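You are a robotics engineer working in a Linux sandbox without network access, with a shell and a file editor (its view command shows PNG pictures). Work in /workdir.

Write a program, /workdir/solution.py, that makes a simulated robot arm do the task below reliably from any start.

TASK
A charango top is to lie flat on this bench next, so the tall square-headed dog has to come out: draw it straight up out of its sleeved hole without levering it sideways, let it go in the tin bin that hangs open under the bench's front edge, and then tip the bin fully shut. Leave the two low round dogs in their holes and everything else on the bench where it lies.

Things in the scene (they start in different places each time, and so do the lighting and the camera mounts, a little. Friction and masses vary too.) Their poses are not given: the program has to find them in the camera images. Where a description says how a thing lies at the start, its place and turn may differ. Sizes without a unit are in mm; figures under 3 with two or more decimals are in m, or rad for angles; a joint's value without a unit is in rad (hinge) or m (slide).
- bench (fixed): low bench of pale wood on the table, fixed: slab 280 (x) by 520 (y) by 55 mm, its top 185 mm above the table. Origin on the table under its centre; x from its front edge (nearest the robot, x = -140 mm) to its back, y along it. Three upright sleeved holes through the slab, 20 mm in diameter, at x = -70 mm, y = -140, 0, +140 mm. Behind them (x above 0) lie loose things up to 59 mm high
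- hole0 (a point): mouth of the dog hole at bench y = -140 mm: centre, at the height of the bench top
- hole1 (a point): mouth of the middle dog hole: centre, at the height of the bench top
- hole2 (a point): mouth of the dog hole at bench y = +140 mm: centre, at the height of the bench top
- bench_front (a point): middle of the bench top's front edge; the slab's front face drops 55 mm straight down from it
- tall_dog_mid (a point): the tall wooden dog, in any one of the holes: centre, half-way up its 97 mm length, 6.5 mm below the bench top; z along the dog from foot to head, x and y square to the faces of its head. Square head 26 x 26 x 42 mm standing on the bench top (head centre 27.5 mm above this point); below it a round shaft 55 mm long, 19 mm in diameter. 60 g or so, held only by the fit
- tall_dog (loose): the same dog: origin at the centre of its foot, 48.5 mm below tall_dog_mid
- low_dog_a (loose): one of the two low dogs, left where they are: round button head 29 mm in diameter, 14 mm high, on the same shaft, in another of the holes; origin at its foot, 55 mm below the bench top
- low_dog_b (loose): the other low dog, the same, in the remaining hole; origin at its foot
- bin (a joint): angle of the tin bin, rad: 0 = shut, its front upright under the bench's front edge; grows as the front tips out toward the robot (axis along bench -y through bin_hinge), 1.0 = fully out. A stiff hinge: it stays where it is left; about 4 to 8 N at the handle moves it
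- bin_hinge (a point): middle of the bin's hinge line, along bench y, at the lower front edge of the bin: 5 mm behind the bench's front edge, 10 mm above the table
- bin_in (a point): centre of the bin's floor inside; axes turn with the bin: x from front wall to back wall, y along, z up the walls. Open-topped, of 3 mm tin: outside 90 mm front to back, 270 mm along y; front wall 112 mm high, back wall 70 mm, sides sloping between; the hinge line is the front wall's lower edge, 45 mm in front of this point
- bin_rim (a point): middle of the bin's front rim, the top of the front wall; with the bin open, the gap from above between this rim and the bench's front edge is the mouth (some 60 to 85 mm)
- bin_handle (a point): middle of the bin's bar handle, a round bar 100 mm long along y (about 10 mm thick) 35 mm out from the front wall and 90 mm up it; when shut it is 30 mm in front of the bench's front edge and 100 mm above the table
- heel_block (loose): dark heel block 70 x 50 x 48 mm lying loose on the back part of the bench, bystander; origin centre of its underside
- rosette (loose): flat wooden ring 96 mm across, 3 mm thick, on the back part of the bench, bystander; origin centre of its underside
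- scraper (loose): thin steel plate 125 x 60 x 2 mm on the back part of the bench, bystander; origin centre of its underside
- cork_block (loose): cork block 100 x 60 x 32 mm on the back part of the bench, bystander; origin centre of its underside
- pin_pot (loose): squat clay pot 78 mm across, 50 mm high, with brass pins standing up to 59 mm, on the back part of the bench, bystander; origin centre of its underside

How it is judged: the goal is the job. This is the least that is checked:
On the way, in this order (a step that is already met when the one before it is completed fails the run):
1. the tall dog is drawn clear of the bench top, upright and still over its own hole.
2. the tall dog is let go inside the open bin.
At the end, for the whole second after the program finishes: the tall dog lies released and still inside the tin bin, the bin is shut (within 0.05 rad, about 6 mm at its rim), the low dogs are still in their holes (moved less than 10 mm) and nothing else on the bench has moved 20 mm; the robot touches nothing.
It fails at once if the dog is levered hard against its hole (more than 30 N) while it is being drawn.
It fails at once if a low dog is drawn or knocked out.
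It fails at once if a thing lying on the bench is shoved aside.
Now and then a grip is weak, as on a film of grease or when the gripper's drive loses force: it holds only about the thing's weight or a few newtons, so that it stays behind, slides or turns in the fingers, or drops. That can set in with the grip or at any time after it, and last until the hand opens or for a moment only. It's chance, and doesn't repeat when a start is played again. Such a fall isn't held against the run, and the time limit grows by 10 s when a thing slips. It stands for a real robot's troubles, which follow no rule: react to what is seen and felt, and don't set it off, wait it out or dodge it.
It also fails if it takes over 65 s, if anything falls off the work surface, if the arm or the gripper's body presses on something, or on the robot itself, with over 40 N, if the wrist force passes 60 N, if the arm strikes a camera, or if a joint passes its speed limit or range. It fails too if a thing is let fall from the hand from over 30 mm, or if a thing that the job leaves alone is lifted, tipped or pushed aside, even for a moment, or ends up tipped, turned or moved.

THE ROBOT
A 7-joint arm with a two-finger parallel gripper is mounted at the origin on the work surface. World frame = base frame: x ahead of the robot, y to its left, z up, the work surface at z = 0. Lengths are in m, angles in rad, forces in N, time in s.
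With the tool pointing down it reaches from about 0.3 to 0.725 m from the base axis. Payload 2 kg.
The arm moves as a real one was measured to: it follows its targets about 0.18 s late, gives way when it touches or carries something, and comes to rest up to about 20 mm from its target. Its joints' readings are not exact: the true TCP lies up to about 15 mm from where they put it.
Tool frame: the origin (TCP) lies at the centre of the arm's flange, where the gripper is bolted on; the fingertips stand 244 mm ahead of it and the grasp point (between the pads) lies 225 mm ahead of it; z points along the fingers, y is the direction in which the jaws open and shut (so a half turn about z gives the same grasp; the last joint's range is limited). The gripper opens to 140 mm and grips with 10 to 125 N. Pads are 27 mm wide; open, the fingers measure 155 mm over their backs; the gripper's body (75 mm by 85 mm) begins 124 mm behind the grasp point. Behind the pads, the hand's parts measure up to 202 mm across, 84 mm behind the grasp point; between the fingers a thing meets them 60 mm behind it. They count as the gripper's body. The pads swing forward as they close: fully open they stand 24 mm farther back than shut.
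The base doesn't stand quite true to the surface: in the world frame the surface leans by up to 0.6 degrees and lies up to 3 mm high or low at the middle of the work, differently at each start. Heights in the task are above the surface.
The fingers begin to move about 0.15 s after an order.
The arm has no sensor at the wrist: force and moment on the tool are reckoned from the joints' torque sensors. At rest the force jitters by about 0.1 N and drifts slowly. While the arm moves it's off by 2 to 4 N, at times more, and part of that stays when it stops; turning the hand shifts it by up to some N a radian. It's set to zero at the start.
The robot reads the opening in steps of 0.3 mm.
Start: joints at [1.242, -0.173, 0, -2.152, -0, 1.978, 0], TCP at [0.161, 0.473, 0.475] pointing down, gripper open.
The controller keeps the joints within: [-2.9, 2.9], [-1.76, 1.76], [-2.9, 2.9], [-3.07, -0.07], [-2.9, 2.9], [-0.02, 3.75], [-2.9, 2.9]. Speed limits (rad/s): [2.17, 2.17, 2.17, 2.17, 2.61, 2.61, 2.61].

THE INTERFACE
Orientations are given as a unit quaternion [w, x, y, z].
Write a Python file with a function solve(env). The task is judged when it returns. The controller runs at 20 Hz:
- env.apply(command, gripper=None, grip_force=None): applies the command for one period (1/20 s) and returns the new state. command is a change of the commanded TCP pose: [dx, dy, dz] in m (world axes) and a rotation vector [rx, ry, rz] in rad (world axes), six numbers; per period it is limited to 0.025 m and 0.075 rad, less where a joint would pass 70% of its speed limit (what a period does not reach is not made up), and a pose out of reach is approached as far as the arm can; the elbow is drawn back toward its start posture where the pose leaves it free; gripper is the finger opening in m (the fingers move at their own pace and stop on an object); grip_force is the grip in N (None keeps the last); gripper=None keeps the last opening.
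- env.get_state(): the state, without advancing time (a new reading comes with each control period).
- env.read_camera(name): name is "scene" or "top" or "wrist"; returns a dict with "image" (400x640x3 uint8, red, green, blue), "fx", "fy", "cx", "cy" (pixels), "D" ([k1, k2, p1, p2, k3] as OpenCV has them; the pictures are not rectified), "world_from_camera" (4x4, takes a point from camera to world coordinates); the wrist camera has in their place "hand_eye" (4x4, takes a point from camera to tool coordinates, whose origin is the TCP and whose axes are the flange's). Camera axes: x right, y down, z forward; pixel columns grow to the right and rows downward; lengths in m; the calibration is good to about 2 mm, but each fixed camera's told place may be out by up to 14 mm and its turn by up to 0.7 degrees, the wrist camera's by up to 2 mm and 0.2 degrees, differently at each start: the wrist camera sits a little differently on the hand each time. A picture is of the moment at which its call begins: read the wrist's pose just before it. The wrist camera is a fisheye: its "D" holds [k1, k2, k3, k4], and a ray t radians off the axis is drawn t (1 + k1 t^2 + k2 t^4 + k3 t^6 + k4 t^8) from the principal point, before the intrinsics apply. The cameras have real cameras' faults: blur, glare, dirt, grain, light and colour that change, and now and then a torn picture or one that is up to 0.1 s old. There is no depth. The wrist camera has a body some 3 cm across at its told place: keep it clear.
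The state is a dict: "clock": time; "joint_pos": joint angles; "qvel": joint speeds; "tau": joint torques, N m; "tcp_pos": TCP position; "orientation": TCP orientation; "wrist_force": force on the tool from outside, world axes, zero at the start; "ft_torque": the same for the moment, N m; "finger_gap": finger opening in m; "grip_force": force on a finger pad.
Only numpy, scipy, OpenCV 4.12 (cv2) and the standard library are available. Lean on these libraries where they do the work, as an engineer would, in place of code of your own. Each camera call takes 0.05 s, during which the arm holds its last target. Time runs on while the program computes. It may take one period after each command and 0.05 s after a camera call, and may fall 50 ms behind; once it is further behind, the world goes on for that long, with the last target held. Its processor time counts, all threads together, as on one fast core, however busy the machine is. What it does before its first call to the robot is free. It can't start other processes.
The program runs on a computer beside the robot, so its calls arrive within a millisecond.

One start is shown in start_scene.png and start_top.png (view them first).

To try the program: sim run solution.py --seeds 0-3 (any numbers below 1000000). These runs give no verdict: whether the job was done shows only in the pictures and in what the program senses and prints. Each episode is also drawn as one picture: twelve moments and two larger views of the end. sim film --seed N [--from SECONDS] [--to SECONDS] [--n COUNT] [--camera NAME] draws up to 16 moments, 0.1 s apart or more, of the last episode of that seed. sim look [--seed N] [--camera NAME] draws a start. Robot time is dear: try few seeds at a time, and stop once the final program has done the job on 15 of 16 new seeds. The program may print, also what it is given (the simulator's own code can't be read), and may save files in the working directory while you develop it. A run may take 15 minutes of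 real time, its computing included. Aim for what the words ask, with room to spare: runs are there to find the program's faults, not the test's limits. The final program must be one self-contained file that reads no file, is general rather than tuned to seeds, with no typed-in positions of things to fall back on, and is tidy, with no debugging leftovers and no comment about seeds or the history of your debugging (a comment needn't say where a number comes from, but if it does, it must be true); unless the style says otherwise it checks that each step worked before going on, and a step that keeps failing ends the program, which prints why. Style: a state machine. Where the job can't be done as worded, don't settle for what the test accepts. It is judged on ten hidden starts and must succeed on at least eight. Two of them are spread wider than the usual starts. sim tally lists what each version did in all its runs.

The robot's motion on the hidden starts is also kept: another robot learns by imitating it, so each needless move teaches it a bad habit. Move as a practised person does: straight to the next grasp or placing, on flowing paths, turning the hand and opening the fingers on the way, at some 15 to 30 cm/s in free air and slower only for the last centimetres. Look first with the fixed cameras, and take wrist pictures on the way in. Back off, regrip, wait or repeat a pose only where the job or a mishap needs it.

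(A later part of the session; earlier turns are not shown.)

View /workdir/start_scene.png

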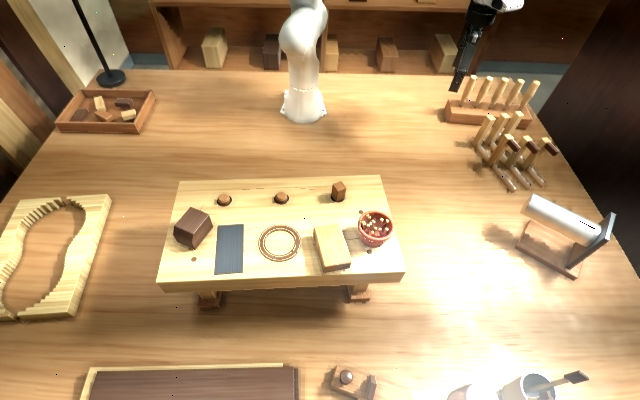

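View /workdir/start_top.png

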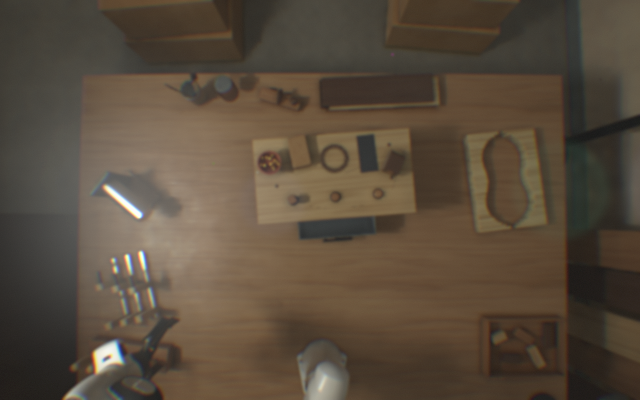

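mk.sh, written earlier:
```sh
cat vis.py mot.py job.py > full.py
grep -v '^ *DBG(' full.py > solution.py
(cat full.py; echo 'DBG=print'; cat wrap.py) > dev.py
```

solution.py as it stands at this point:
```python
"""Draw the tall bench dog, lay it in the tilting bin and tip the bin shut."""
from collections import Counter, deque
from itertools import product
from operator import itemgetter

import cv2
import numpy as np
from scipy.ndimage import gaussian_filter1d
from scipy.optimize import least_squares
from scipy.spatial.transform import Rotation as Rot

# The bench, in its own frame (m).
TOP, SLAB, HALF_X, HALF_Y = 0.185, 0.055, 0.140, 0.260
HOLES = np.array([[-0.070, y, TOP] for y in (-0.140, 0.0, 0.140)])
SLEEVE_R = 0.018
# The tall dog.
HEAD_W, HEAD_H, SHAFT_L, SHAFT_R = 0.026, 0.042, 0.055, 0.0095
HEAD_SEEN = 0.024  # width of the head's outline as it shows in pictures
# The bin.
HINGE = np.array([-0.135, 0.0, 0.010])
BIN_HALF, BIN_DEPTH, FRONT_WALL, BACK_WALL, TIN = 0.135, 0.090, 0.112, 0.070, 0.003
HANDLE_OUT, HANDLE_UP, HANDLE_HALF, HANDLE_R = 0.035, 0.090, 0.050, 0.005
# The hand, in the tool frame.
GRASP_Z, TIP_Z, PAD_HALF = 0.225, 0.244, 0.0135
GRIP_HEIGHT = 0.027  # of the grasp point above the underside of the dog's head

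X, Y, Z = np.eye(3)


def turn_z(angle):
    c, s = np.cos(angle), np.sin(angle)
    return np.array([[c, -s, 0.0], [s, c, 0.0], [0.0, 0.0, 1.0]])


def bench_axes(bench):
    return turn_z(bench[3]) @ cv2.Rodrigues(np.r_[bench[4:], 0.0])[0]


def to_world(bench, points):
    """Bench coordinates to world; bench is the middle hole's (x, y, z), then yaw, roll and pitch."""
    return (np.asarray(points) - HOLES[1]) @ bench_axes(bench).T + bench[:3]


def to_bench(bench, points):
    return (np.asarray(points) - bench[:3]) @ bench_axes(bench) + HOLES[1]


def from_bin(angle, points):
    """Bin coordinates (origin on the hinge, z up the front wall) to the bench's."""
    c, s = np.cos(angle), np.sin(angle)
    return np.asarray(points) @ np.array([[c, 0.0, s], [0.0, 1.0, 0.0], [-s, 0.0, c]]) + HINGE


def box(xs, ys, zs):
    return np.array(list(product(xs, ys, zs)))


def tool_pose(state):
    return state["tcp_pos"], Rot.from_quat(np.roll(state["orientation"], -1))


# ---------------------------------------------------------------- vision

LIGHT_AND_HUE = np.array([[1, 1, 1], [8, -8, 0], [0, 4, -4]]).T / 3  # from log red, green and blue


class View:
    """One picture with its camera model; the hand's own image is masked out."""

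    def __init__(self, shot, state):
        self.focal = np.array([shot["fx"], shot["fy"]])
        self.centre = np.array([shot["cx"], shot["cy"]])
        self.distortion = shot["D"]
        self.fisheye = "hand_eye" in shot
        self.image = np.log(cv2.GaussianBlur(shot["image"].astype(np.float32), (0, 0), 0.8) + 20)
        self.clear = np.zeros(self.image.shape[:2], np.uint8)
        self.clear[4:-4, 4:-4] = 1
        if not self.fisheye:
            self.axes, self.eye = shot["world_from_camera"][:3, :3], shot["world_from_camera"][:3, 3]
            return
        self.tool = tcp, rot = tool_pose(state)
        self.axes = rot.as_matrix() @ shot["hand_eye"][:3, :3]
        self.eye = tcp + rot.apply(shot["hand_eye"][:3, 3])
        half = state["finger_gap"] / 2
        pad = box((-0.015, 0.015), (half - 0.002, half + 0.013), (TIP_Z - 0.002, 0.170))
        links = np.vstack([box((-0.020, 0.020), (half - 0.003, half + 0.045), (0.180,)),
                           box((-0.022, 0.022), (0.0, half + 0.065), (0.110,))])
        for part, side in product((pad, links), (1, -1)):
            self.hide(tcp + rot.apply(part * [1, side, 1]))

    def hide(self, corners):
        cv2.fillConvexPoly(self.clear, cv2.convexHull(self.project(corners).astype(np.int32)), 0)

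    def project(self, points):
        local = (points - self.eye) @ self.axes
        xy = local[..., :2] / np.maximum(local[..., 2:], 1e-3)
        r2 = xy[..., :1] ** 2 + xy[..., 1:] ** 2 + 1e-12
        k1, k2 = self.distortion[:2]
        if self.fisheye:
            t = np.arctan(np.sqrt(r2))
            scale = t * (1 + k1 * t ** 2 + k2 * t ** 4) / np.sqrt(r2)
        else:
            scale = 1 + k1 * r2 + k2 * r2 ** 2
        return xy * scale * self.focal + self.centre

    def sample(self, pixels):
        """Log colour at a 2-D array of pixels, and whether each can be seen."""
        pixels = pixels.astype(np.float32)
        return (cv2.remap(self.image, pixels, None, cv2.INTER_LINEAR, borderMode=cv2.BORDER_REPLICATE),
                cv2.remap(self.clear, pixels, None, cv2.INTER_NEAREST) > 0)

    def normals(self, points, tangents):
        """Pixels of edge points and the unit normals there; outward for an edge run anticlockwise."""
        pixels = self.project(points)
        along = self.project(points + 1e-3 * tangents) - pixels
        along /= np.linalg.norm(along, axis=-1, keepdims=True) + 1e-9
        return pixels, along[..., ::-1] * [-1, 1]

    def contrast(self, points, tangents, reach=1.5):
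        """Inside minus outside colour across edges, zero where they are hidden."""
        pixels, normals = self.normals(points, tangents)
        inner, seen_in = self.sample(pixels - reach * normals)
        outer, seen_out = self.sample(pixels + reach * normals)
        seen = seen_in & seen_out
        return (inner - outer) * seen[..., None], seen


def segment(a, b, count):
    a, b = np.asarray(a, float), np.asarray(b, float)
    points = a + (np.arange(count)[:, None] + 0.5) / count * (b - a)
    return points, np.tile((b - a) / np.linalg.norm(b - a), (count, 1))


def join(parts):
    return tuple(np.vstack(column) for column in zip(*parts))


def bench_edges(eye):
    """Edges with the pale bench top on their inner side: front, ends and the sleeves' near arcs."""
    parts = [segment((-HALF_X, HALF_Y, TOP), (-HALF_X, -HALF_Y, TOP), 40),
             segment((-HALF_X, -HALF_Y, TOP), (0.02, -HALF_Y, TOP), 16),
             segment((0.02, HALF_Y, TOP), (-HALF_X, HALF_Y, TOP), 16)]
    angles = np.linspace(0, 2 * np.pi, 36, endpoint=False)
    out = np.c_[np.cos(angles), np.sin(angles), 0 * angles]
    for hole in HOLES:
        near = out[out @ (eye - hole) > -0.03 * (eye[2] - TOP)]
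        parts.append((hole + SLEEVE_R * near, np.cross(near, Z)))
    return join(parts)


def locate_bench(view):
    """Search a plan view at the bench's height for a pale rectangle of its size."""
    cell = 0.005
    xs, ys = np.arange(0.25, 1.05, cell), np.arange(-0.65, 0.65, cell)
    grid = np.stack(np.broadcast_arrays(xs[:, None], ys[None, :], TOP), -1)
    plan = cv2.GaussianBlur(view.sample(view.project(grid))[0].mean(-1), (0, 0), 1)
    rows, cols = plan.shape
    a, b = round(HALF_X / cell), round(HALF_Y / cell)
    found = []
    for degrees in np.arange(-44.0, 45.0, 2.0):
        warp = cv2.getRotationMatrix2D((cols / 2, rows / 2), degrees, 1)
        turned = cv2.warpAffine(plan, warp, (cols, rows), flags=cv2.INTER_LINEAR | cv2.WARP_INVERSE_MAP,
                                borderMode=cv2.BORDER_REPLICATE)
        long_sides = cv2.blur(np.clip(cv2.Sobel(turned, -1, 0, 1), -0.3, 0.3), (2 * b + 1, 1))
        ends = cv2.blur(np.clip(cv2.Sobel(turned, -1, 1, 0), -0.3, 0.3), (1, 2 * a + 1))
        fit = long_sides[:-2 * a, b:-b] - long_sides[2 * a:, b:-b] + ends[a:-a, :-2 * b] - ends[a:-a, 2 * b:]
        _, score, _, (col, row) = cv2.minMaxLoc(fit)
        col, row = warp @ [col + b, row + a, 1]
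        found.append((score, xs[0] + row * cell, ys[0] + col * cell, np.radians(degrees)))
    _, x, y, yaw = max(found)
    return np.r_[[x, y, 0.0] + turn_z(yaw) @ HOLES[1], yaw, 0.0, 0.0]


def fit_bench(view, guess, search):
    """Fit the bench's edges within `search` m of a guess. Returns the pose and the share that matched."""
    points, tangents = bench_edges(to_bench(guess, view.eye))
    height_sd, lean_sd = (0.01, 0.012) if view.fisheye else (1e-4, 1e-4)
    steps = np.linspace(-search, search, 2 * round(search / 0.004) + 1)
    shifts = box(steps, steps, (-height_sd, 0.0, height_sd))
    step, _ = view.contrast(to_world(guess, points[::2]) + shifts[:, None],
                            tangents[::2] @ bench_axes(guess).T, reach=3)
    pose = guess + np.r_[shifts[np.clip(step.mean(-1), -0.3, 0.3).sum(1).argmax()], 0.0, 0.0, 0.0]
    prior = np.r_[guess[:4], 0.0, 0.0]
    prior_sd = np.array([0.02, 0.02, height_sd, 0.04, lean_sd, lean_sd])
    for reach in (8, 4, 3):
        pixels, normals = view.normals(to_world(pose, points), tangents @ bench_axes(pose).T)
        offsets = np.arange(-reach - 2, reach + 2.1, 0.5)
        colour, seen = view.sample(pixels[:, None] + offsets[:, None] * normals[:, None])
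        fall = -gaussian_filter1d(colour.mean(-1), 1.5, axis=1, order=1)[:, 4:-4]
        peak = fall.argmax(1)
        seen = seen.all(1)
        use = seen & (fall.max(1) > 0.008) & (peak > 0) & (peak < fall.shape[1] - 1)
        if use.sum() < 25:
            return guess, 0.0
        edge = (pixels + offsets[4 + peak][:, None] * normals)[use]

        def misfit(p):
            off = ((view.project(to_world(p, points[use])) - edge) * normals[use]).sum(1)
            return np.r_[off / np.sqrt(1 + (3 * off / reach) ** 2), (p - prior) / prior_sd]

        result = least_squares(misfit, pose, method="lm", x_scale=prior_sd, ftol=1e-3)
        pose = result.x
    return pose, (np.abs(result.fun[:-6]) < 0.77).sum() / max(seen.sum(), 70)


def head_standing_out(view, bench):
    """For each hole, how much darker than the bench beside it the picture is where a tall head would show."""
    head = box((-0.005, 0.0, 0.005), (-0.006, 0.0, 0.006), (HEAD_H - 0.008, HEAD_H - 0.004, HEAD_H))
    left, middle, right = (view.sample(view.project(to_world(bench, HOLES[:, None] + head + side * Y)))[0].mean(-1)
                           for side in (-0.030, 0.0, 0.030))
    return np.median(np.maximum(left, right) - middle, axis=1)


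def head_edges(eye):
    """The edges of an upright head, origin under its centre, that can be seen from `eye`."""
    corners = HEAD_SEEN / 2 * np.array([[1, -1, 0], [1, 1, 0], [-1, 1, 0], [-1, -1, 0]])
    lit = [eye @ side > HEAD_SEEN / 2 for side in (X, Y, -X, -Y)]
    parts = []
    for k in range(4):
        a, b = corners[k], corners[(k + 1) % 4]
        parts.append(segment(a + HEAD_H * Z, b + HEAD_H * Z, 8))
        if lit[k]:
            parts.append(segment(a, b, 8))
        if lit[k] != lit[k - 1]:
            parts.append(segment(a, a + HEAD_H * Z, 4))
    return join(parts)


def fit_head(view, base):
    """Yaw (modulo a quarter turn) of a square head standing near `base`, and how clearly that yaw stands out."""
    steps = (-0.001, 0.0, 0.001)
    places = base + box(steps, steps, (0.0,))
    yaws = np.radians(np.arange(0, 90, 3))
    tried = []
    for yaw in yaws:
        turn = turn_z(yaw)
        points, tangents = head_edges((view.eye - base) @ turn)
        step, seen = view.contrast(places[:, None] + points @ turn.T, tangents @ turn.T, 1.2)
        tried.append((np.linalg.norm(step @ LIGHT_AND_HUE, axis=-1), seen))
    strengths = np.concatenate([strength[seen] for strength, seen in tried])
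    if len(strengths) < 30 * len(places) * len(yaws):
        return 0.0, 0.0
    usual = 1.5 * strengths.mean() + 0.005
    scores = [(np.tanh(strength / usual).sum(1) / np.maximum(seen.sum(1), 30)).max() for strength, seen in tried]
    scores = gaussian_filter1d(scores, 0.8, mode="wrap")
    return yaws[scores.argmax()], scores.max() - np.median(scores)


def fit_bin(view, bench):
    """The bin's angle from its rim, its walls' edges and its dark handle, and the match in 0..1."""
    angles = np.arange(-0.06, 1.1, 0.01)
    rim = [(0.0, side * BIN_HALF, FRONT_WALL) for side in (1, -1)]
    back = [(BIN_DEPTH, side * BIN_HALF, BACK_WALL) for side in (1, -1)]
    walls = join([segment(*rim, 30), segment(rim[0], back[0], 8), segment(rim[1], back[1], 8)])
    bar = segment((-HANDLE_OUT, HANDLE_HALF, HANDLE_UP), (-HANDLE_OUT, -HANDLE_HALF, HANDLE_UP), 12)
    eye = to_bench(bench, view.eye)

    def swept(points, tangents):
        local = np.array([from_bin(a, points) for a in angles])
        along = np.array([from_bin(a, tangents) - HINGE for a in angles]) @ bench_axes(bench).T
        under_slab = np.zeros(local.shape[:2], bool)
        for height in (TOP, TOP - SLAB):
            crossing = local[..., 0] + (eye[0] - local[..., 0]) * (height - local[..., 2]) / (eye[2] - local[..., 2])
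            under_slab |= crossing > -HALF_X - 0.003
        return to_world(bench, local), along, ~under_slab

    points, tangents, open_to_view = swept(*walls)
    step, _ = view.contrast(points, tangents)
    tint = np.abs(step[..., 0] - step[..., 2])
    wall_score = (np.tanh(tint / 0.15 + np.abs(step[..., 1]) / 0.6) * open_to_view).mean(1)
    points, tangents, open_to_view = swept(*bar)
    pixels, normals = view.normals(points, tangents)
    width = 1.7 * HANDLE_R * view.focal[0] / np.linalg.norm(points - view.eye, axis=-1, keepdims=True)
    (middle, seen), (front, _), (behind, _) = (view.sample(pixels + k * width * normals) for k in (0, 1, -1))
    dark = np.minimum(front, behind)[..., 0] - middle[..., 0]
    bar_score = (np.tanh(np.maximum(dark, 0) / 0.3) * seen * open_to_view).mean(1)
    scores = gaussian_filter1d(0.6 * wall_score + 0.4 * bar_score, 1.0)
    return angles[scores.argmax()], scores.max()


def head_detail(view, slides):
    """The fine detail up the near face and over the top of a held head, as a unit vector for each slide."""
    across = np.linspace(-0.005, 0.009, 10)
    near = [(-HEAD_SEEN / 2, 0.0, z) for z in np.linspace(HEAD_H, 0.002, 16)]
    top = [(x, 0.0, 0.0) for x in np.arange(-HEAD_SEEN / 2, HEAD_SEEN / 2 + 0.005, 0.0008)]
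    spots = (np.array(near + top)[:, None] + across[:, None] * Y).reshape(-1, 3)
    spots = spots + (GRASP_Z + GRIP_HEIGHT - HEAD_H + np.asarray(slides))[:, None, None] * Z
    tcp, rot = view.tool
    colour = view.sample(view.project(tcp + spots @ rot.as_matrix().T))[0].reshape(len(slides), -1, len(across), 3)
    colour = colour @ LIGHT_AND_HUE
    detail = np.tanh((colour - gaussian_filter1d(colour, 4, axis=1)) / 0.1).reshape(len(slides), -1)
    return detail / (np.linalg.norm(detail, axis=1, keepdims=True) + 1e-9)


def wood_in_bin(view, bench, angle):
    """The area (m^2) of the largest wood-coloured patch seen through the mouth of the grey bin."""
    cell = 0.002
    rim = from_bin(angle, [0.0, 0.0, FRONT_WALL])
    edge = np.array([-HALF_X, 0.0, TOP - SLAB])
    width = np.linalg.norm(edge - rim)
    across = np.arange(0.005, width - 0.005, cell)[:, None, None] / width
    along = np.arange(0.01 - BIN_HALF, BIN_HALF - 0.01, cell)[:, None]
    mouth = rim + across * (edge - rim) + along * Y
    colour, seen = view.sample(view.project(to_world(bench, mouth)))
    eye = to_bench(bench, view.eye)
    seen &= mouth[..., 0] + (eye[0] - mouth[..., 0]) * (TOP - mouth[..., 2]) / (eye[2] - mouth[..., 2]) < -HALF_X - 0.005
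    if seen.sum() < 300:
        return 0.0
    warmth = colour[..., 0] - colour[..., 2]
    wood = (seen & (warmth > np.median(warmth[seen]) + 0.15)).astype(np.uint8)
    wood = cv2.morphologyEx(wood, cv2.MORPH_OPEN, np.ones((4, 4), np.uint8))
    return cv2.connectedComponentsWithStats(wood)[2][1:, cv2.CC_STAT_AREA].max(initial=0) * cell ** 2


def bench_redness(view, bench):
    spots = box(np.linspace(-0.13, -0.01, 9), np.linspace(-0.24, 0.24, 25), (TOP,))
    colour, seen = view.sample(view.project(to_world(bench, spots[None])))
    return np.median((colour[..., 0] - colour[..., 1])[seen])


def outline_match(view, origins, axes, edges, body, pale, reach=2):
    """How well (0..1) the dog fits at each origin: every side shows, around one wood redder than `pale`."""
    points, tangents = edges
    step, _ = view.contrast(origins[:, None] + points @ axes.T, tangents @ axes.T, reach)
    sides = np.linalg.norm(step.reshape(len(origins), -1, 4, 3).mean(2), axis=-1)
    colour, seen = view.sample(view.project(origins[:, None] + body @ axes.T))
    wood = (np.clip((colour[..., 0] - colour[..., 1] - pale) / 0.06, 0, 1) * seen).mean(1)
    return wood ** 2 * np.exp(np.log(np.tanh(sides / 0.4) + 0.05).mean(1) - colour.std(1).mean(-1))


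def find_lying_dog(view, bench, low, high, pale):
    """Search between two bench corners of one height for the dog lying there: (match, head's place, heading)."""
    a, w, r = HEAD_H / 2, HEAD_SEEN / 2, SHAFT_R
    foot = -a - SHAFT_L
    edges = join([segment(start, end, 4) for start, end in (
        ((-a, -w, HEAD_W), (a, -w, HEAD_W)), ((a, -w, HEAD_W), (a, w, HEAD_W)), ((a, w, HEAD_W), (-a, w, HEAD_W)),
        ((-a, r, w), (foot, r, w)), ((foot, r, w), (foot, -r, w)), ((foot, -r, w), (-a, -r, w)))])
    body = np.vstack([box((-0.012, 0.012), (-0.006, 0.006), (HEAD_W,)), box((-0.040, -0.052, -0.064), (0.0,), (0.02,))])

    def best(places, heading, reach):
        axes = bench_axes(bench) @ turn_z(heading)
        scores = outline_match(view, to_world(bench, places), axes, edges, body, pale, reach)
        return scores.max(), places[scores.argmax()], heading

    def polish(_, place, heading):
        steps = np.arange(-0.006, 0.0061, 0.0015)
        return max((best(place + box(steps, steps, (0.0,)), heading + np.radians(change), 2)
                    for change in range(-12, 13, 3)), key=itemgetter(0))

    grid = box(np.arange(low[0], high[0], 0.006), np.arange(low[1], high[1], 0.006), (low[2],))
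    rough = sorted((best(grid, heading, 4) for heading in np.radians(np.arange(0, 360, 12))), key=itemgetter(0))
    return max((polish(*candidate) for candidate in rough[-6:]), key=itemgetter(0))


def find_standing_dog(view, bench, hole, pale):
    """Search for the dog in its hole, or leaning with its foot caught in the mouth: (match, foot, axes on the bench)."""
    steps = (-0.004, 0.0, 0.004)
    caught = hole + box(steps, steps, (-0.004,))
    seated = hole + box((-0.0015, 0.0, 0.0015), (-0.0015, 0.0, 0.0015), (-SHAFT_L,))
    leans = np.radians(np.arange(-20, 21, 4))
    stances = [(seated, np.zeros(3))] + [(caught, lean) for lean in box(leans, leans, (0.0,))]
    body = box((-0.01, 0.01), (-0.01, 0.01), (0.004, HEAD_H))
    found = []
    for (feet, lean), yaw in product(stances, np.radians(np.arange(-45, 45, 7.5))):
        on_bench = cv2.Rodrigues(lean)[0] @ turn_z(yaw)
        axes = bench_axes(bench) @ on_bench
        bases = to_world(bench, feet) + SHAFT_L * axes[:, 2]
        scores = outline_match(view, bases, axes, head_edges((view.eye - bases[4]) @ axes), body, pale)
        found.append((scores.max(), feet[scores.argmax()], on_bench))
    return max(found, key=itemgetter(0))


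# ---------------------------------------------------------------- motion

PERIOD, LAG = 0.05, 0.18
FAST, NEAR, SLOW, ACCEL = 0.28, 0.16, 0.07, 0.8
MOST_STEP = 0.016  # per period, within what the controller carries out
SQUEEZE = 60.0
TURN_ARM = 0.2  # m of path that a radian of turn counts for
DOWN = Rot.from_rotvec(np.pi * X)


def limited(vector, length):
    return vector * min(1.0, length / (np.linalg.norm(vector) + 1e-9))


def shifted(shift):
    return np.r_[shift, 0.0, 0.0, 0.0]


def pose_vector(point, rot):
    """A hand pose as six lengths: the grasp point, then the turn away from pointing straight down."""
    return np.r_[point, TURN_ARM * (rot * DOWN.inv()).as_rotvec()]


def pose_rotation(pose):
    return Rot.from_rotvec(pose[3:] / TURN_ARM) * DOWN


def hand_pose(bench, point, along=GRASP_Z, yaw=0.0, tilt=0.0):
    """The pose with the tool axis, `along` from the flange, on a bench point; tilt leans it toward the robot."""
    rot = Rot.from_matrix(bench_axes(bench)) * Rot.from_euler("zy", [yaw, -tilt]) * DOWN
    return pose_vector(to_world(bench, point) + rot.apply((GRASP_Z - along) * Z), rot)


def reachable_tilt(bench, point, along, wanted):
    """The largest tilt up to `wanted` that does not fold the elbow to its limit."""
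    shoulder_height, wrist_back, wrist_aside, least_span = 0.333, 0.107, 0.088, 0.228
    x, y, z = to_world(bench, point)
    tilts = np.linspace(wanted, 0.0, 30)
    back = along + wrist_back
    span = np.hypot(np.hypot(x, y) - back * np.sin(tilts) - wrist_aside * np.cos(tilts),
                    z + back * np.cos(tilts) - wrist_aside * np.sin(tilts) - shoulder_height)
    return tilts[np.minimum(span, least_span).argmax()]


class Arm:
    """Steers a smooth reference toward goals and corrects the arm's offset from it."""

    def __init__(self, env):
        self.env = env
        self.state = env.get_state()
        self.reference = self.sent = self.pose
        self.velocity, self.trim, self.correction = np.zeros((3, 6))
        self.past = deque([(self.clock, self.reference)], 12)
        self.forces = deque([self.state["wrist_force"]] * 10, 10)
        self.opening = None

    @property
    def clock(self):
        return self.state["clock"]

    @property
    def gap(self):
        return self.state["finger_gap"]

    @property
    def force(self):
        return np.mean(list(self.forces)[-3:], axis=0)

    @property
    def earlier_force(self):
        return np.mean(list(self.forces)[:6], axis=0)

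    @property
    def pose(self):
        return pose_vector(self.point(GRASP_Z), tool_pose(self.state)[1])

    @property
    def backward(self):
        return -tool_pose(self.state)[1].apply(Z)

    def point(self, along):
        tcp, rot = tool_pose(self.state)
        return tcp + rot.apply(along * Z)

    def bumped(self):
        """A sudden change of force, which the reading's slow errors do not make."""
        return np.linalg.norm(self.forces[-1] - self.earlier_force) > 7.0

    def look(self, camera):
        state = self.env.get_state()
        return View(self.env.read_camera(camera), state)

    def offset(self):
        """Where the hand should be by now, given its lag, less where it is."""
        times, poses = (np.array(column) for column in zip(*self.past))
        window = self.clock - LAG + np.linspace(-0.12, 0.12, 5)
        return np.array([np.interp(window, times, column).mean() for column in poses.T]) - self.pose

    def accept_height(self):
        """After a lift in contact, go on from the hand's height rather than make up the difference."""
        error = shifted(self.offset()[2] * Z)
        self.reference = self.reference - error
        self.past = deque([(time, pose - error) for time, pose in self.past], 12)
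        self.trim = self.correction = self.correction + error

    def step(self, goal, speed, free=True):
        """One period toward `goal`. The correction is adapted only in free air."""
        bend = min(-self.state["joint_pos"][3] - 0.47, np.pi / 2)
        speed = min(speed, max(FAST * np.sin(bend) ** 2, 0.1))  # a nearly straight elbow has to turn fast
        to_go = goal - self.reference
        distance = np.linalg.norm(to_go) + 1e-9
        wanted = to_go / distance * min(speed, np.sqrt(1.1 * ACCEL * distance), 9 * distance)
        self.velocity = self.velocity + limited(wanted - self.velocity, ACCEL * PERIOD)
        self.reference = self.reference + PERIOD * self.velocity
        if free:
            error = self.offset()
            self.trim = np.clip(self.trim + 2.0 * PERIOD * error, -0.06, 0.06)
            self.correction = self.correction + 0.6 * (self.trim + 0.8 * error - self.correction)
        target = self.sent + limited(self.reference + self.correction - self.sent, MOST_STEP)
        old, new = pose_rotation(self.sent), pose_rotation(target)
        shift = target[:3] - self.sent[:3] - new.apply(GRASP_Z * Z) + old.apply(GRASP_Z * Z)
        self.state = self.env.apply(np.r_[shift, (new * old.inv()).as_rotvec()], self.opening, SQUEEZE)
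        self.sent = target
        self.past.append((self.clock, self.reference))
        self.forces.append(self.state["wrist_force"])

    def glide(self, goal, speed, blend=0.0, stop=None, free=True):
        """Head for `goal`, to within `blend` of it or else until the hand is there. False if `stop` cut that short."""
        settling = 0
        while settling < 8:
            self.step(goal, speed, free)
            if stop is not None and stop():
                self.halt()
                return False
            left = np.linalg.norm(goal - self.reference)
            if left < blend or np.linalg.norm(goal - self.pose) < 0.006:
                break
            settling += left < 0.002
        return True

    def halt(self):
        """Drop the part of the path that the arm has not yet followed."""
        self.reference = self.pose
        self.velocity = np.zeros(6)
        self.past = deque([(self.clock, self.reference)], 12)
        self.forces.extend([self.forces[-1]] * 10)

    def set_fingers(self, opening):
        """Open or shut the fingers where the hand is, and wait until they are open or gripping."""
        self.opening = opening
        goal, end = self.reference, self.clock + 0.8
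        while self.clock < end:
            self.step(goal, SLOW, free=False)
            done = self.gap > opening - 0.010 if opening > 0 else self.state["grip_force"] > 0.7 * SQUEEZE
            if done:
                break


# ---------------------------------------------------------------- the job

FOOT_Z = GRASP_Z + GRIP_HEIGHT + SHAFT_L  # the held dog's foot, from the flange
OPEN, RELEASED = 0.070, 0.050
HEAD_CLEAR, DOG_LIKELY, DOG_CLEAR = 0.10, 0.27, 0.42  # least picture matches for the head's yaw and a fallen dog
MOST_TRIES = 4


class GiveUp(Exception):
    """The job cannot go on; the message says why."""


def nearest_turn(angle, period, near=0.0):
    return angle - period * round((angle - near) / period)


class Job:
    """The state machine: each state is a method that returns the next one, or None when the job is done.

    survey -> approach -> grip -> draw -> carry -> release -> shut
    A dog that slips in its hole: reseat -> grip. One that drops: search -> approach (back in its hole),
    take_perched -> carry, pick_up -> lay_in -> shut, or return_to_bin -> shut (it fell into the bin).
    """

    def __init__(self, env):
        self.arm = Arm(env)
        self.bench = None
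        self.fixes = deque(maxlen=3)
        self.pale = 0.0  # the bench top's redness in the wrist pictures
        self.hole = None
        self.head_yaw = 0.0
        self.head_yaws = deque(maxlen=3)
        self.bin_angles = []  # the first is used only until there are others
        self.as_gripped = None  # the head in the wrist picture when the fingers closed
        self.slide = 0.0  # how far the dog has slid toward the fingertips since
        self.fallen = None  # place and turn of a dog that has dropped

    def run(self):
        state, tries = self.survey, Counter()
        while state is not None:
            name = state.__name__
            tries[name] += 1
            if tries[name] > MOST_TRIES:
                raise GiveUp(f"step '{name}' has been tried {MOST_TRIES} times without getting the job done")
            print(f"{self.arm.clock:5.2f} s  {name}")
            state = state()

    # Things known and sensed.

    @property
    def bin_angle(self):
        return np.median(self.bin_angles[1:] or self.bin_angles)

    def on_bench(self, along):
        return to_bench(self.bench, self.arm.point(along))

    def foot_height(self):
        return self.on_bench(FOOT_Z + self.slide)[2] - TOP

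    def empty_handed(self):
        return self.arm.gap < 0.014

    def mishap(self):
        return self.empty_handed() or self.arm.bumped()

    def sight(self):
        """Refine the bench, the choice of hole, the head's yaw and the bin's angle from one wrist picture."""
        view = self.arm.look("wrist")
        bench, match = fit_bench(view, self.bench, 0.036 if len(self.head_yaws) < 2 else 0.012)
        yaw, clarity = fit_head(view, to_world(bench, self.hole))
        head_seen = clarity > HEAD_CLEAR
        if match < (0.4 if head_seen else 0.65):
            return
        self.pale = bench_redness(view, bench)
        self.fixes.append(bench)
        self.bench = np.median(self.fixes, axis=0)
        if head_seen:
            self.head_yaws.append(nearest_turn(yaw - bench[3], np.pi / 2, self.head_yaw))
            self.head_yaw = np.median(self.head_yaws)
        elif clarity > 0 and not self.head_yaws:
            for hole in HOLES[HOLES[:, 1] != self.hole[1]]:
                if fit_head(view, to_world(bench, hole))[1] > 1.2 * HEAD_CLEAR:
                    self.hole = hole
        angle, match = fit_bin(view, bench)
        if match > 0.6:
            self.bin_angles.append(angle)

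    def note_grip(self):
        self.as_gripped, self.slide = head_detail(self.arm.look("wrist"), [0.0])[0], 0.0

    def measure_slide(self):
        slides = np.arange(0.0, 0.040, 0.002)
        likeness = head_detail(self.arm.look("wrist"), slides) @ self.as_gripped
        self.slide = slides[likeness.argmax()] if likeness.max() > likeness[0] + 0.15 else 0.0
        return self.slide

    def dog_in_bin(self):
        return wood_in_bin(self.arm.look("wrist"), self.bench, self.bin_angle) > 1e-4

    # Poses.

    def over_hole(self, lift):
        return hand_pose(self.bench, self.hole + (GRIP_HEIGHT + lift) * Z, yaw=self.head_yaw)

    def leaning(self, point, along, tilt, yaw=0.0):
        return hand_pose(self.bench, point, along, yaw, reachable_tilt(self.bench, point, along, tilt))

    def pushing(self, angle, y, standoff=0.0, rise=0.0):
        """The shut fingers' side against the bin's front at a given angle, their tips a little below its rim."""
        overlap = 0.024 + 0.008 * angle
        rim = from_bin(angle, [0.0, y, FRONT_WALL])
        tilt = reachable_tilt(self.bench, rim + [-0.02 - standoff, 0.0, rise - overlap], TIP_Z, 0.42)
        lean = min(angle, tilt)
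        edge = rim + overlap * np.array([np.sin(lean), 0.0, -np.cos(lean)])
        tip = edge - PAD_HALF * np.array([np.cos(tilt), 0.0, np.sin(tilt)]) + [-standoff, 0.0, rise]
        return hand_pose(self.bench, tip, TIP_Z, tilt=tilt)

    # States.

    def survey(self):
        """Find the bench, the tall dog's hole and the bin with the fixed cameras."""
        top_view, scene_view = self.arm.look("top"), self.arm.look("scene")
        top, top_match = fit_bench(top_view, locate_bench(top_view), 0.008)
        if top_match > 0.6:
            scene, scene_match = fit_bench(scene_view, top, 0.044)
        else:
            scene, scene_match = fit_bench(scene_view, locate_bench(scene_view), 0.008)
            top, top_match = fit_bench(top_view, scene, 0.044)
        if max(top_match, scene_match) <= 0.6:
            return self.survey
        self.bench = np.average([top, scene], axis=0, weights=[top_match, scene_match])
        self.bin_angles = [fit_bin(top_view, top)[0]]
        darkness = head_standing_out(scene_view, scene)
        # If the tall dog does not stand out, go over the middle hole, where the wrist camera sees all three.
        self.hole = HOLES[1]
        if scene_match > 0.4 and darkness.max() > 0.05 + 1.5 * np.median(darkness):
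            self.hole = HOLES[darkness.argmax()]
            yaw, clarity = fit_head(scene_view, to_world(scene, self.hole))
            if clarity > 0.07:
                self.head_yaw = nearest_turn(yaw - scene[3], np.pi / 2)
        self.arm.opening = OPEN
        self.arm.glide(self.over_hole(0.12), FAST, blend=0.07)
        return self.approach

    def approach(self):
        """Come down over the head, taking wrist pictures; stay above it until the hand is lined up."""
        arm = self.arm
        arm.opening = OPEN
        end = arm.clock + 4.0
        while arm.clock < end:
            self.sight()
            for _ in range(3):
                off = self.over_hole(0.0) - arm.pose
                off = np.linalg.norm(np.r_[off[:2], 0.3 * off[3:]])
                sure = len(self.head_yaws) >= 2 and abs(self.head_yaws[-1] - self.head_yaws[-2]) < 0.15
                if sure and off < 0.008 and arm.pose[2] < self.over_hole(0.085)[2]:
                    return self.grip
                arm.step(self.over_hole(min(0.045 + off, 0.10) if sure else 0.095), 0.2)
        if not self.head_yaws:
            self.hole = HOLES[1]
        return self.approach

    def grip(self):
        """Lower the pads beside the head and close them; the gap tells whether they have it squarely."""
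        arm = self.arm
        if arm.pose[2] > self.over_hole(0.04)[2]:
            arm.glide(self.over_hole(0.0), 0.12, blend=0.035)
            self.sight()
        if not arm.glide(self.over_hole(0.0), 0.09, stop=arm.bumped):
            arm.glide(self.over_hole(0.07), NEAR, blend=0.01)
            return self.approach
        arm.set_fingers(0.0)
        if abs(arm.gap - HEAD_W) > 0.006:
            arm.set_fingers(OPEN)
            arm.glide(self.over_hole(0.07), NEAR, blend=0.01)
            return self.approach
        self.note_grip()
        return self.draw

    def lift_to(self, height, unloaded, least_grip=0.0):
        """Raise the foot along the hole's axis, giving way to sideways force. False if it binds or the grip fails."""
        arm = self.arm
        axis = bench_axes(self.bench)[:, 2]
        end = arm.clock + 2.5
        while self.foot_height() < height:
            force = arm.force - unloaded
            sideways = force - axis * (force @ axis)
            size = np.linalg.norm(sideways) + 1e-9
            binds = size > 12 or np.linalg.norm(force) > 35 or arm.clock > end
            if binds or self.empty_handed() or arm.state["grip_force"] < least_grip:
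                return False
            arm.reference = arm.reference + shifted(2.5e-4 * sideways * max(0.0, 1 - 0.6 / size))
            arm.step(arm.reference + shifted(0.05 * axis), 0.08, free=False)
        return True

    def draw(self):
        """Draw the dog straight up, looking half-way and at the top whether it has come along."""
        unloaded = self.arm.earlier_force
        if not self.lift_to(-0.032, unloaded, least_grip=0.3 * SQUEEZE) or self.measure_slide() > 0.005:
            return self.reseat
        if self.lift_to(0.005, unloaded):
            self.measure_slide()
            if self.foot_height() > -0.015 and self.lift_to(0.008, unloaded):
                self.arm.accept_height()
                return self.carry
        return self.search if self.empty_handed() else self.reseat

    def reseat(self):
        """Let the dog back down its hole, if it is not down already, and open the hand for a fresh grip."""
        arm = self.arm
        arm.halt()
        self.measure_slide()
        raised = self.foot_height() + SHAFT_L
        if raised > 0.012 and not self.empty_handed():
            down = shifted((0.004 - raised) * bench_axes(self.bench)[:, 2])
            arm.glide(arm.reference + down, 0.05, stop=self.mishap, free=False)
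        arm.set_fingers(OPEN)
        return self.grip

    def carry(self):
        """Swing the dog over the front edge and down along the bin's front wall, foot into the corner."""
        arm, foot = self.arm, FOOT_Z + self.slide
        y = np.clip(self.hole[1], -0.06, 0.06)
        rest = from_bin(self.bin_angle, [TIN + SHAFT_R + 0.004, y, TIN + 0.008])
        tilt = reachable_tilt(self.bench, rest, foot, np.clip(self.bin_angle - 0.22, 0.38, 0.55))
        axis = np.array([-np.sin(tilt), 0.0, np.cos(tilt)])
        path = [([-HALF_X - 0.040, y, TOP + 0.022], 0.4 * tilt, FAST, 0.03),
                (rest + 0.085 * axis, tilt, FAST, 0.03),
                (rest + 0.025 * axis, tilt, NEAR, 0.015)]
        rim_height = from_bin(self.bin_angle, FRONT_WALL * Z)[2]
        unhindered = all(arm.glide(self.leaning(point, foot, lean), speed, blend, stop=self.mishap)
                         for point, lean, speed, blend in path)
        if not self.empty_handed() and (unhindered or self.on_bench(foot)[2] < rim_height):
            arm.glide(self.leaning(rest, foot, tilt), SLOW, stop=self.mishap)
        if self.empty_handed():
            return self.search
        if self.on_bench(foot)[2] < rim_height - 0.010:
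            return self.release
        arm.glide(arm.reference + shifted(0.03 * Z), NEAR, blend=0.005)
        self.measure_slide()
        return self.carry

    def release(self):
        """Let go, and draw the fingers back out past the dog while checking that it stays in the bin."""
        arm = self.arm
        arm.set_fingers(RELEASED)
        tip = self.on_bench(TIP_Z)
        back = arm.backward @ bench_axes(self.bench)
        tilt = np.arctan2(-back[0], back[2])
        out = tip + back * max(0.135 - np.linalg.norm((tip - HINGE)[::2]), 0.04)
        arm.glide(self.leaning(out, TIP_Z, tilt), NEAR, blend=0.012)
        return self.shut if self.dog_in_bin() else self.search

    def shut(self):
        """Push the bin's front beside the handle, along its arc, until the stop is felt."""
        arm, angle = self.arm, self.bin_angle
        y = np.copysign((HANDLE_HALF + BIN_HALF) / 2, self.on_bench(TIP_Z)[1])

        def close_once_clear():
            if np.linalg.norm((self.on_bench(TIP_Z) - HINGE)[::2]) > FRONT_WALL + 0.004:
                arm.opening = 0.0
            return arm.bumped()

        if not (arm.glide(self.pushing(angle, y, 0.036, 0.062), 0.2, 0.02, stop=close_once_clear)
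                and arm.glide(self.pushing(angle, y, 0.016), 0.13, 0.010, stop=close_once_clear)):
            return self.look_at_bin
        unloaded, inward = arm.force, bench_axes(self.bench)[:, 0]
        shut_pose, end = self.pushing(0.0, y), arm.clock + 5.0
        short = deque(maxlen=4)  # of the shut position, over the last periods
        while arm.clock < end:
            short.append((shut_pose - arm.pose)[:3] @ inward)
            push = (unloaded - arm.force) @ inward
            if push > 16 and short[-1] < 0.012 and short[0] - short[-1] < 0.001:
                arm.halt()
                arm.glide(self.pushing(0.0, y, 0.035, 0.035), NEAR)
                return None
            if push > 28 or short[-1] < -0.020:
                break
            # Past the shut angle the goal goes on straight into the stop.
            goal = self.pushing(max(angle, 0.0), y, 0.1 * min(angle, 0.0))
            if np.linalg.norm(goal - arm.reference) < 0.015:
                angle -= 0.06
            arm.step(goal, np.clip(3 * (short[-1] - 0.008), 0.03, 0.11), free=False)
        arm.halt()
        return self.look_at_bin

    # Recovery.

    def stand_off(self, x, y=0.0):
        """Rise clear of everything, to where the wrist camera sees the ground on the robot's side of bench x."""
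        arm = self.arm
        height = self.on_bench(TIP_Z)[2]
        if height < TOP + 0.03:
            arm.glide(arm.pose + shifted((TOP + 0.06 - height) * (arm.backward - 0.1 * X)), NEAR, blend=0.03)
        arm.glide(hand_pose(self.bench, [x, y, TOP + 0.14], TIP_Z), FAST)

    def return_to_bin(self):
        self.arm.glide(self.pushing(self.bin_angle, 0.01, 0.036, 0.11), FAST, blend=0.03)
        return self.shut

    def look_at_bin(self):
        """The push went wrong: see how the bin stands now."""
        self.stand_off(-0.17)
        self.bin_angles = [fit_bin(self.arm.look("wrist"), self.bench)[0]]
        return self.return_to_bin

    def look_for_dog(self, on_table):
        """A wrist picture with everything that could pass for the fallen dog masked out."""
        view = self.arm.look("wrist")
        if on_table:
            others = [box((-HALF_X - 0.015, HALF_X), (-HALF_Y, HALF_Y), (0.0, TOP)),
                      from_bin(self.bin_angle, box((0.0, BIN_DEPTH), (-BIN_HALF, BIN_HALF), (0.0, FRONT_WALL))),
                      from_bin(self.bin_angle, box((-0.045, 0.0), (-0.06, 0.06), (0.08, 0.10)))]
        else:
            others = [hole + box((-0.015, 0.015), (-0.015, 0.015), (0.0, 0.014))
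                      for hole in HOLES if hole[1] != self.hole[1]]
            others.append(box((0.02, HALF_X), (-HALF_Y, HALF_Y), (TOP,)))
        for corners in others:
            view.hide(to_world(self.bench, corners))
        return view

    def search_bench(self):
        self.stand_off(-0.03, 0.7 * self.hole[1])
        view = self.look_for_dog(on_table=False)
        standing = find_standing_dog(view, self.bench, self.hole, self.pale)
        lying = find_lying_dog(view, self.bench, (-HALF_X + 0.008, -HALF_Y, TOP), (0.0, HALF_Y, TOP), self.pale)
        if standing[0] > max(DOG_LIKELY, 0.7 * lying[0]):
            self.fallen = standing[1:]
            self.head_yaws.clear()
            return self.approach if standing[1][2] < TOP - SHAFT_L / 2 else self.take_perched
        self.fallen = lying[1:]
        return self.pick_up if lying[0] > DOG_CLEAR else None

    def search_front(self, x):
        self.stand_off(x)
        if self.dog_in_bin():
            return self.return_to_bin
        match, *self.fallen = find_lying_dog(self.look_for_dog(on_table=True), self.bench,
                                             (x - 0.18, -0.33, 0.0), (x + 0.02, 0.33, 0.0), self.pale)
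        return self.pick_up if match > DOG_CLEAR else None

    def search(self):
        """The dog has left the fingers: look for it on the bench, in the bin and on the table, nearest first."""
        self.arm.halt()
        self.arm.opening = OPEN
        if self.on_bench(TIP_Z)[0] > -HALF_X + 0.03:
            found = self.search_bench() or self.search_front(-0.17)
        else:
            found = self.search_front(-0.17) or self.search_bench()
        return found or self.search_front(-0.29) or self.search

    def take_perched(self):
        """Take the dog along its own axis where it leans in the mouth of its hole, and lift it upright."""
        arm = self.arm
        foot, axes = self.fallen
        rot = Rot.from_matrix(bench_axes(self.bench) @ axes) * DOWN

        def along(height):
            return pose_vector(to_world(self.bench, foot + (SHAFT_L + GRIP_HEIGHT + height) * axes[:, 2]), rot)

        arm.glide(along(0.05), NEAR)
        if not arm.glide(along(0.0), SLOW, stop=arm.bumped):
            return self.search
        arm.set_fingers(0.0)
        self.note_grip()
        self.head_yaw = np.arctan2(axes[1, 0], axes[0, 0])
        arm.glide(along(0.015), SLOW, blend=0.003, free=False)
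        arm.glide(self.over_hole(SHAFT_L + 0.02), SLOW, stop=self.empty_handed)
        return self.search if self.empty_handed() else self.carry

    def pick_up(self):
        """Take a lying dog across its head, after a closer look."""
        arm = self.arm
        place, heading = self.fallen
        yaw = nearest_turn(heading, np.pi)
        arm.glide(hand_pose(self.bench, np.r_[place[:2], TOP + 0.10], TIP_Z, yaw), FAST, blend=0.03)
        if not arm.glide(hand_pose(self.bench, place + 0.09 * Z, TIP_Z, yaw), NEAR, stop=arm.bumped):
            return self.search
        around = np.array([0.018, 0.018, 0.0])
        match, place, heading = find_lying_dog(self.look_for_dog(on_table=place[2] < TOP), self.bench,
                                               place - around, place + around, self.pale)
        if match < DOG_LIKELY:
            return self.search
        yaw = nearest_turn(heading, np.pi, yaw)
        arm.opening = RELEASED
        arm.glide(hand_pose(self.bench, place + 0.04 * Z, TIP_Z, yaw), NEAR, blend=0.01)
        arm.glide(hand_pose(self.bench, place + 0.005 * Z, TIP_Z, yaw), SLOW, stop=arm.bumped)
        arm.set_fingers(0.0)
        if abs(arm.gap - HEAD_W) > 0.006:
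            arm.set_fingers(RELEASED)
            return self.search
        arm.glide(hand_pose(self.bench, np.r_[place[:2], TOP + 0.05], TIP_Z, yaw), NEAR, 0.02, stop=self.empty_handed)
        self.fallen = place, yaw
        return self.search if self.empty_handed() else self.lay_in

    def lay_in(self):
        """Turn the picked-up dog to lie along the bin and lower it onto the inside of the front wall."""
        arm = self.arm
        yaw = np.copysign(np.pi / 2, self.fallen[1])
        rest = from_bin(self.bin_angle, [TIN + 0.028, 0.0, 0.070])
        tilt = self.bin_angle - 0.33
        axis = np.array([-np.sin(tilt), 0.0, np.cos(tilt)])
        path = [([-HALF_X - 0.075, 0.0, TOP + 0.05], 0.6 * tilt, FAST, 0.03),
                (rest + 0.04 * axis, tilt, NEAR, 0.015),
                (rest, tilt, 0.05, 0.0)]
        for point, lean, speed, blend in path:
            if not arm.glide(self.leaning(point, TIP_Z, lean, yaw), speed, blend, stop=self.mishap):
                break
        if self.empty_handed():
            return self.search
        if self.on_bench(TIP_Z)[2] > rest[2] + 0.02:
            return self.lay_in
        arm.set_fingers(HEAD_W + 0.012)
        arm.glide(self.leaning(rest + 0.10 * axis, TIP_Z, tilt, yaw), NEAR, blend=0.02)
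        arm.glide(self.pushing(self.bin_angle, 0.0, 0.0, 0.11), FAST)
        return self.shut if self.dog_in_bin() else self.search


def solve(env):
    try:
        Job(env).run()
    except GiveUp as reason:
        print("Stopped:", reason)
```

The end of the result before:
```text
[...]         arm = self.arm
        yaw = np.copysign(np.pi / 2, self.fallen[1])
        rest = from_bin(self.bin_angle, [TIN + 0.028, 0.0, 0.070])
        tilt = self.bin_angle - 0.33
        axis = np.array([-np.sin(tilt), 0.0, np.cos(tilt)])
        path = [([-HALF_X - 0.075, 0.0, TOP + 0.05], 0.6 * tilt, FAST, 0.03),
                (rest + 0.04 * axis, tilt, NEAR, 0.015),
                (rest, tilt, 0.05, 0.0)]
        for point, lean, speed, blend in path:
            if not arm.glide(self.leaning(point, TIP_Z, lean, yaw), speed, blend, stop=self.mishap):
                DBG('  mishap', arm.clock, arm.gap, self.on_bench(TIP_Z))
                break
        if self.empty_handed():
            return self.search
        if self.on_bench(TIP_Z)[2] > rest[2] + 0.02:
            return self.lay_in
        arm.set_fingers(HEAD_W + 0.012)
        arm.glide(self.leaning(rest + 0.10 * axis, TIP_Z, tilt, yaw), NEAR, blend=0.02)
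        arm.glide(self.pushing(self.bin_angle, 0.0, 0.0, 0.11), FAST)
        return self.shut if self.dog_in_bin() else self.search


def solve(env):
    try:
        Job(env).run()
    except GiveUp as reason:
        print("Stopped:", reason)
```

```bash
cd /workdir && sed -i 's/^MOST_TRIES = 4/MOST_TRIES = 6/' job.py && sh mk.sh && sed -n 518,545p solution.py; awk 'length>120{print FILENAME": "FNR": "length}' solution.py; python3 -m pyflakes solution.py 2>&1 | head; python3 - <<'E'
import re,collections
s=open('solution.py').read()
names=collections.Counter(re.findall(r'[A-Za-z_]\w*',s))
import ast
for n in ast.walk(ast.parse(s)):
    if isinstance(n,(ast.FunctionDef,ast.ClassDef)) and names[n.name]<2: print('unused',n.name)
    if isinstance(n,ast.Name) and isinstance(n.ctx,ast.Store) and names[n.id]<2: print('unused',n.id)
E
sim run solution.py --seeds 200-203
```

```text
        self.forces.extend([self.forces[-1]] * 10)

    def set_fingers(self, opening):
        """Open or shut the fingers where the hand is, and wait until they are open or gripping."""
        self.opening = opening
        goal, end = self.reference, self.clock + 0.8
        while self.clock < end:
            self.step(goal, SLOW, free=False)
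            done = self.gap > opening - 0.010 if opening > 0 else self.state["grip_force"] > 0.7 * SQUEEZE
            if done:
                break


# ---------------------------------------------------------------- the job

FOOT_Z = GRASP_Z + GRIP_HEIGHT + SHAFT_L  # the held dog's foot, from the flange
OPEN, RELEASED = 0.070, 0.050
HEAD_CLEAR, DOG_LIKELY, DOG_CLEAR = 0.10, 0.27, 0.42  # least picture matches for the head's yaw and a fallen dog
MOST_TRIES = 6


class GiveUp(Exception):
    """The job cannot go on; the message says why."""


def nearest_turn(angle, period, near=0.0):
    return angle - period * round((angle - near) / period)

solution.py: 306: 121
solution.py: 356: 121
unused solve
seed 200: ran (14.65 s)
  peaks (forces smoothed over 0.04 s; joint_speed as a share of its limit): {'wrist_N': 20.74, 'joint_speed': 0.65}
  printed:
     0.00 s  survey
     3.00 s  approach
     4.00 s  grip
     5.30 s  draw
     6.55 s  carry
     9.10 s  release
     9.75 s  shut
seed 201: ran (14.2 s)
  peaks (forces smoothed over 0.04 s; joint_speed as a share of its limit): {'wrist_N': 21.67, 'joint_speed': 0.65}
  printed:
     0.00 s  survey
     2.35 s  approach
     3.45 s  grip
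     4.60 s  draw
     5.90 s  carry
     8.30 s  release
     8.95 s  shut
seed 202: ran (14.85 s)
  peaks (forces smoothed over 0.04 s; joint_speed as a share of its limit): {'wrist_N': 20.68, 'joint_speed': 0.66}
  printed:
     0.00 s  survey
     3.15 s  approach
     3.95 s  grip
     5.15 s  draw
     6.40 s  carry
     8.95 s  release
     9.60 s  shut
seed 203: ran (15.45 s)
  peaks (forces smoothed over 0.04 s; joint_speed as a share of its limit): {'wrist_N': 19.64, 'joint_speed': 0.65}
  printed:
     0.00 s  survey
     2.40 s  approach
     4.50 s  grip
     5.75 s  draw
     6.90 s  carry
     9.50 s  release
    10.15 s  shut
seed 200 drawn, picture: /workdir/pics/film_71_200.png
seed 201 drawn, picture: /workdir/pics/film_71_201.png
seed 202 drawn, picture: /workdir/pics/film_71_202.png
seed 203 drawn, picture: /workdir/pics/film_71_203.png
4 run
```

View /workdir/pics/film_71_200.png

View /workdir/pics/film_71_203.png

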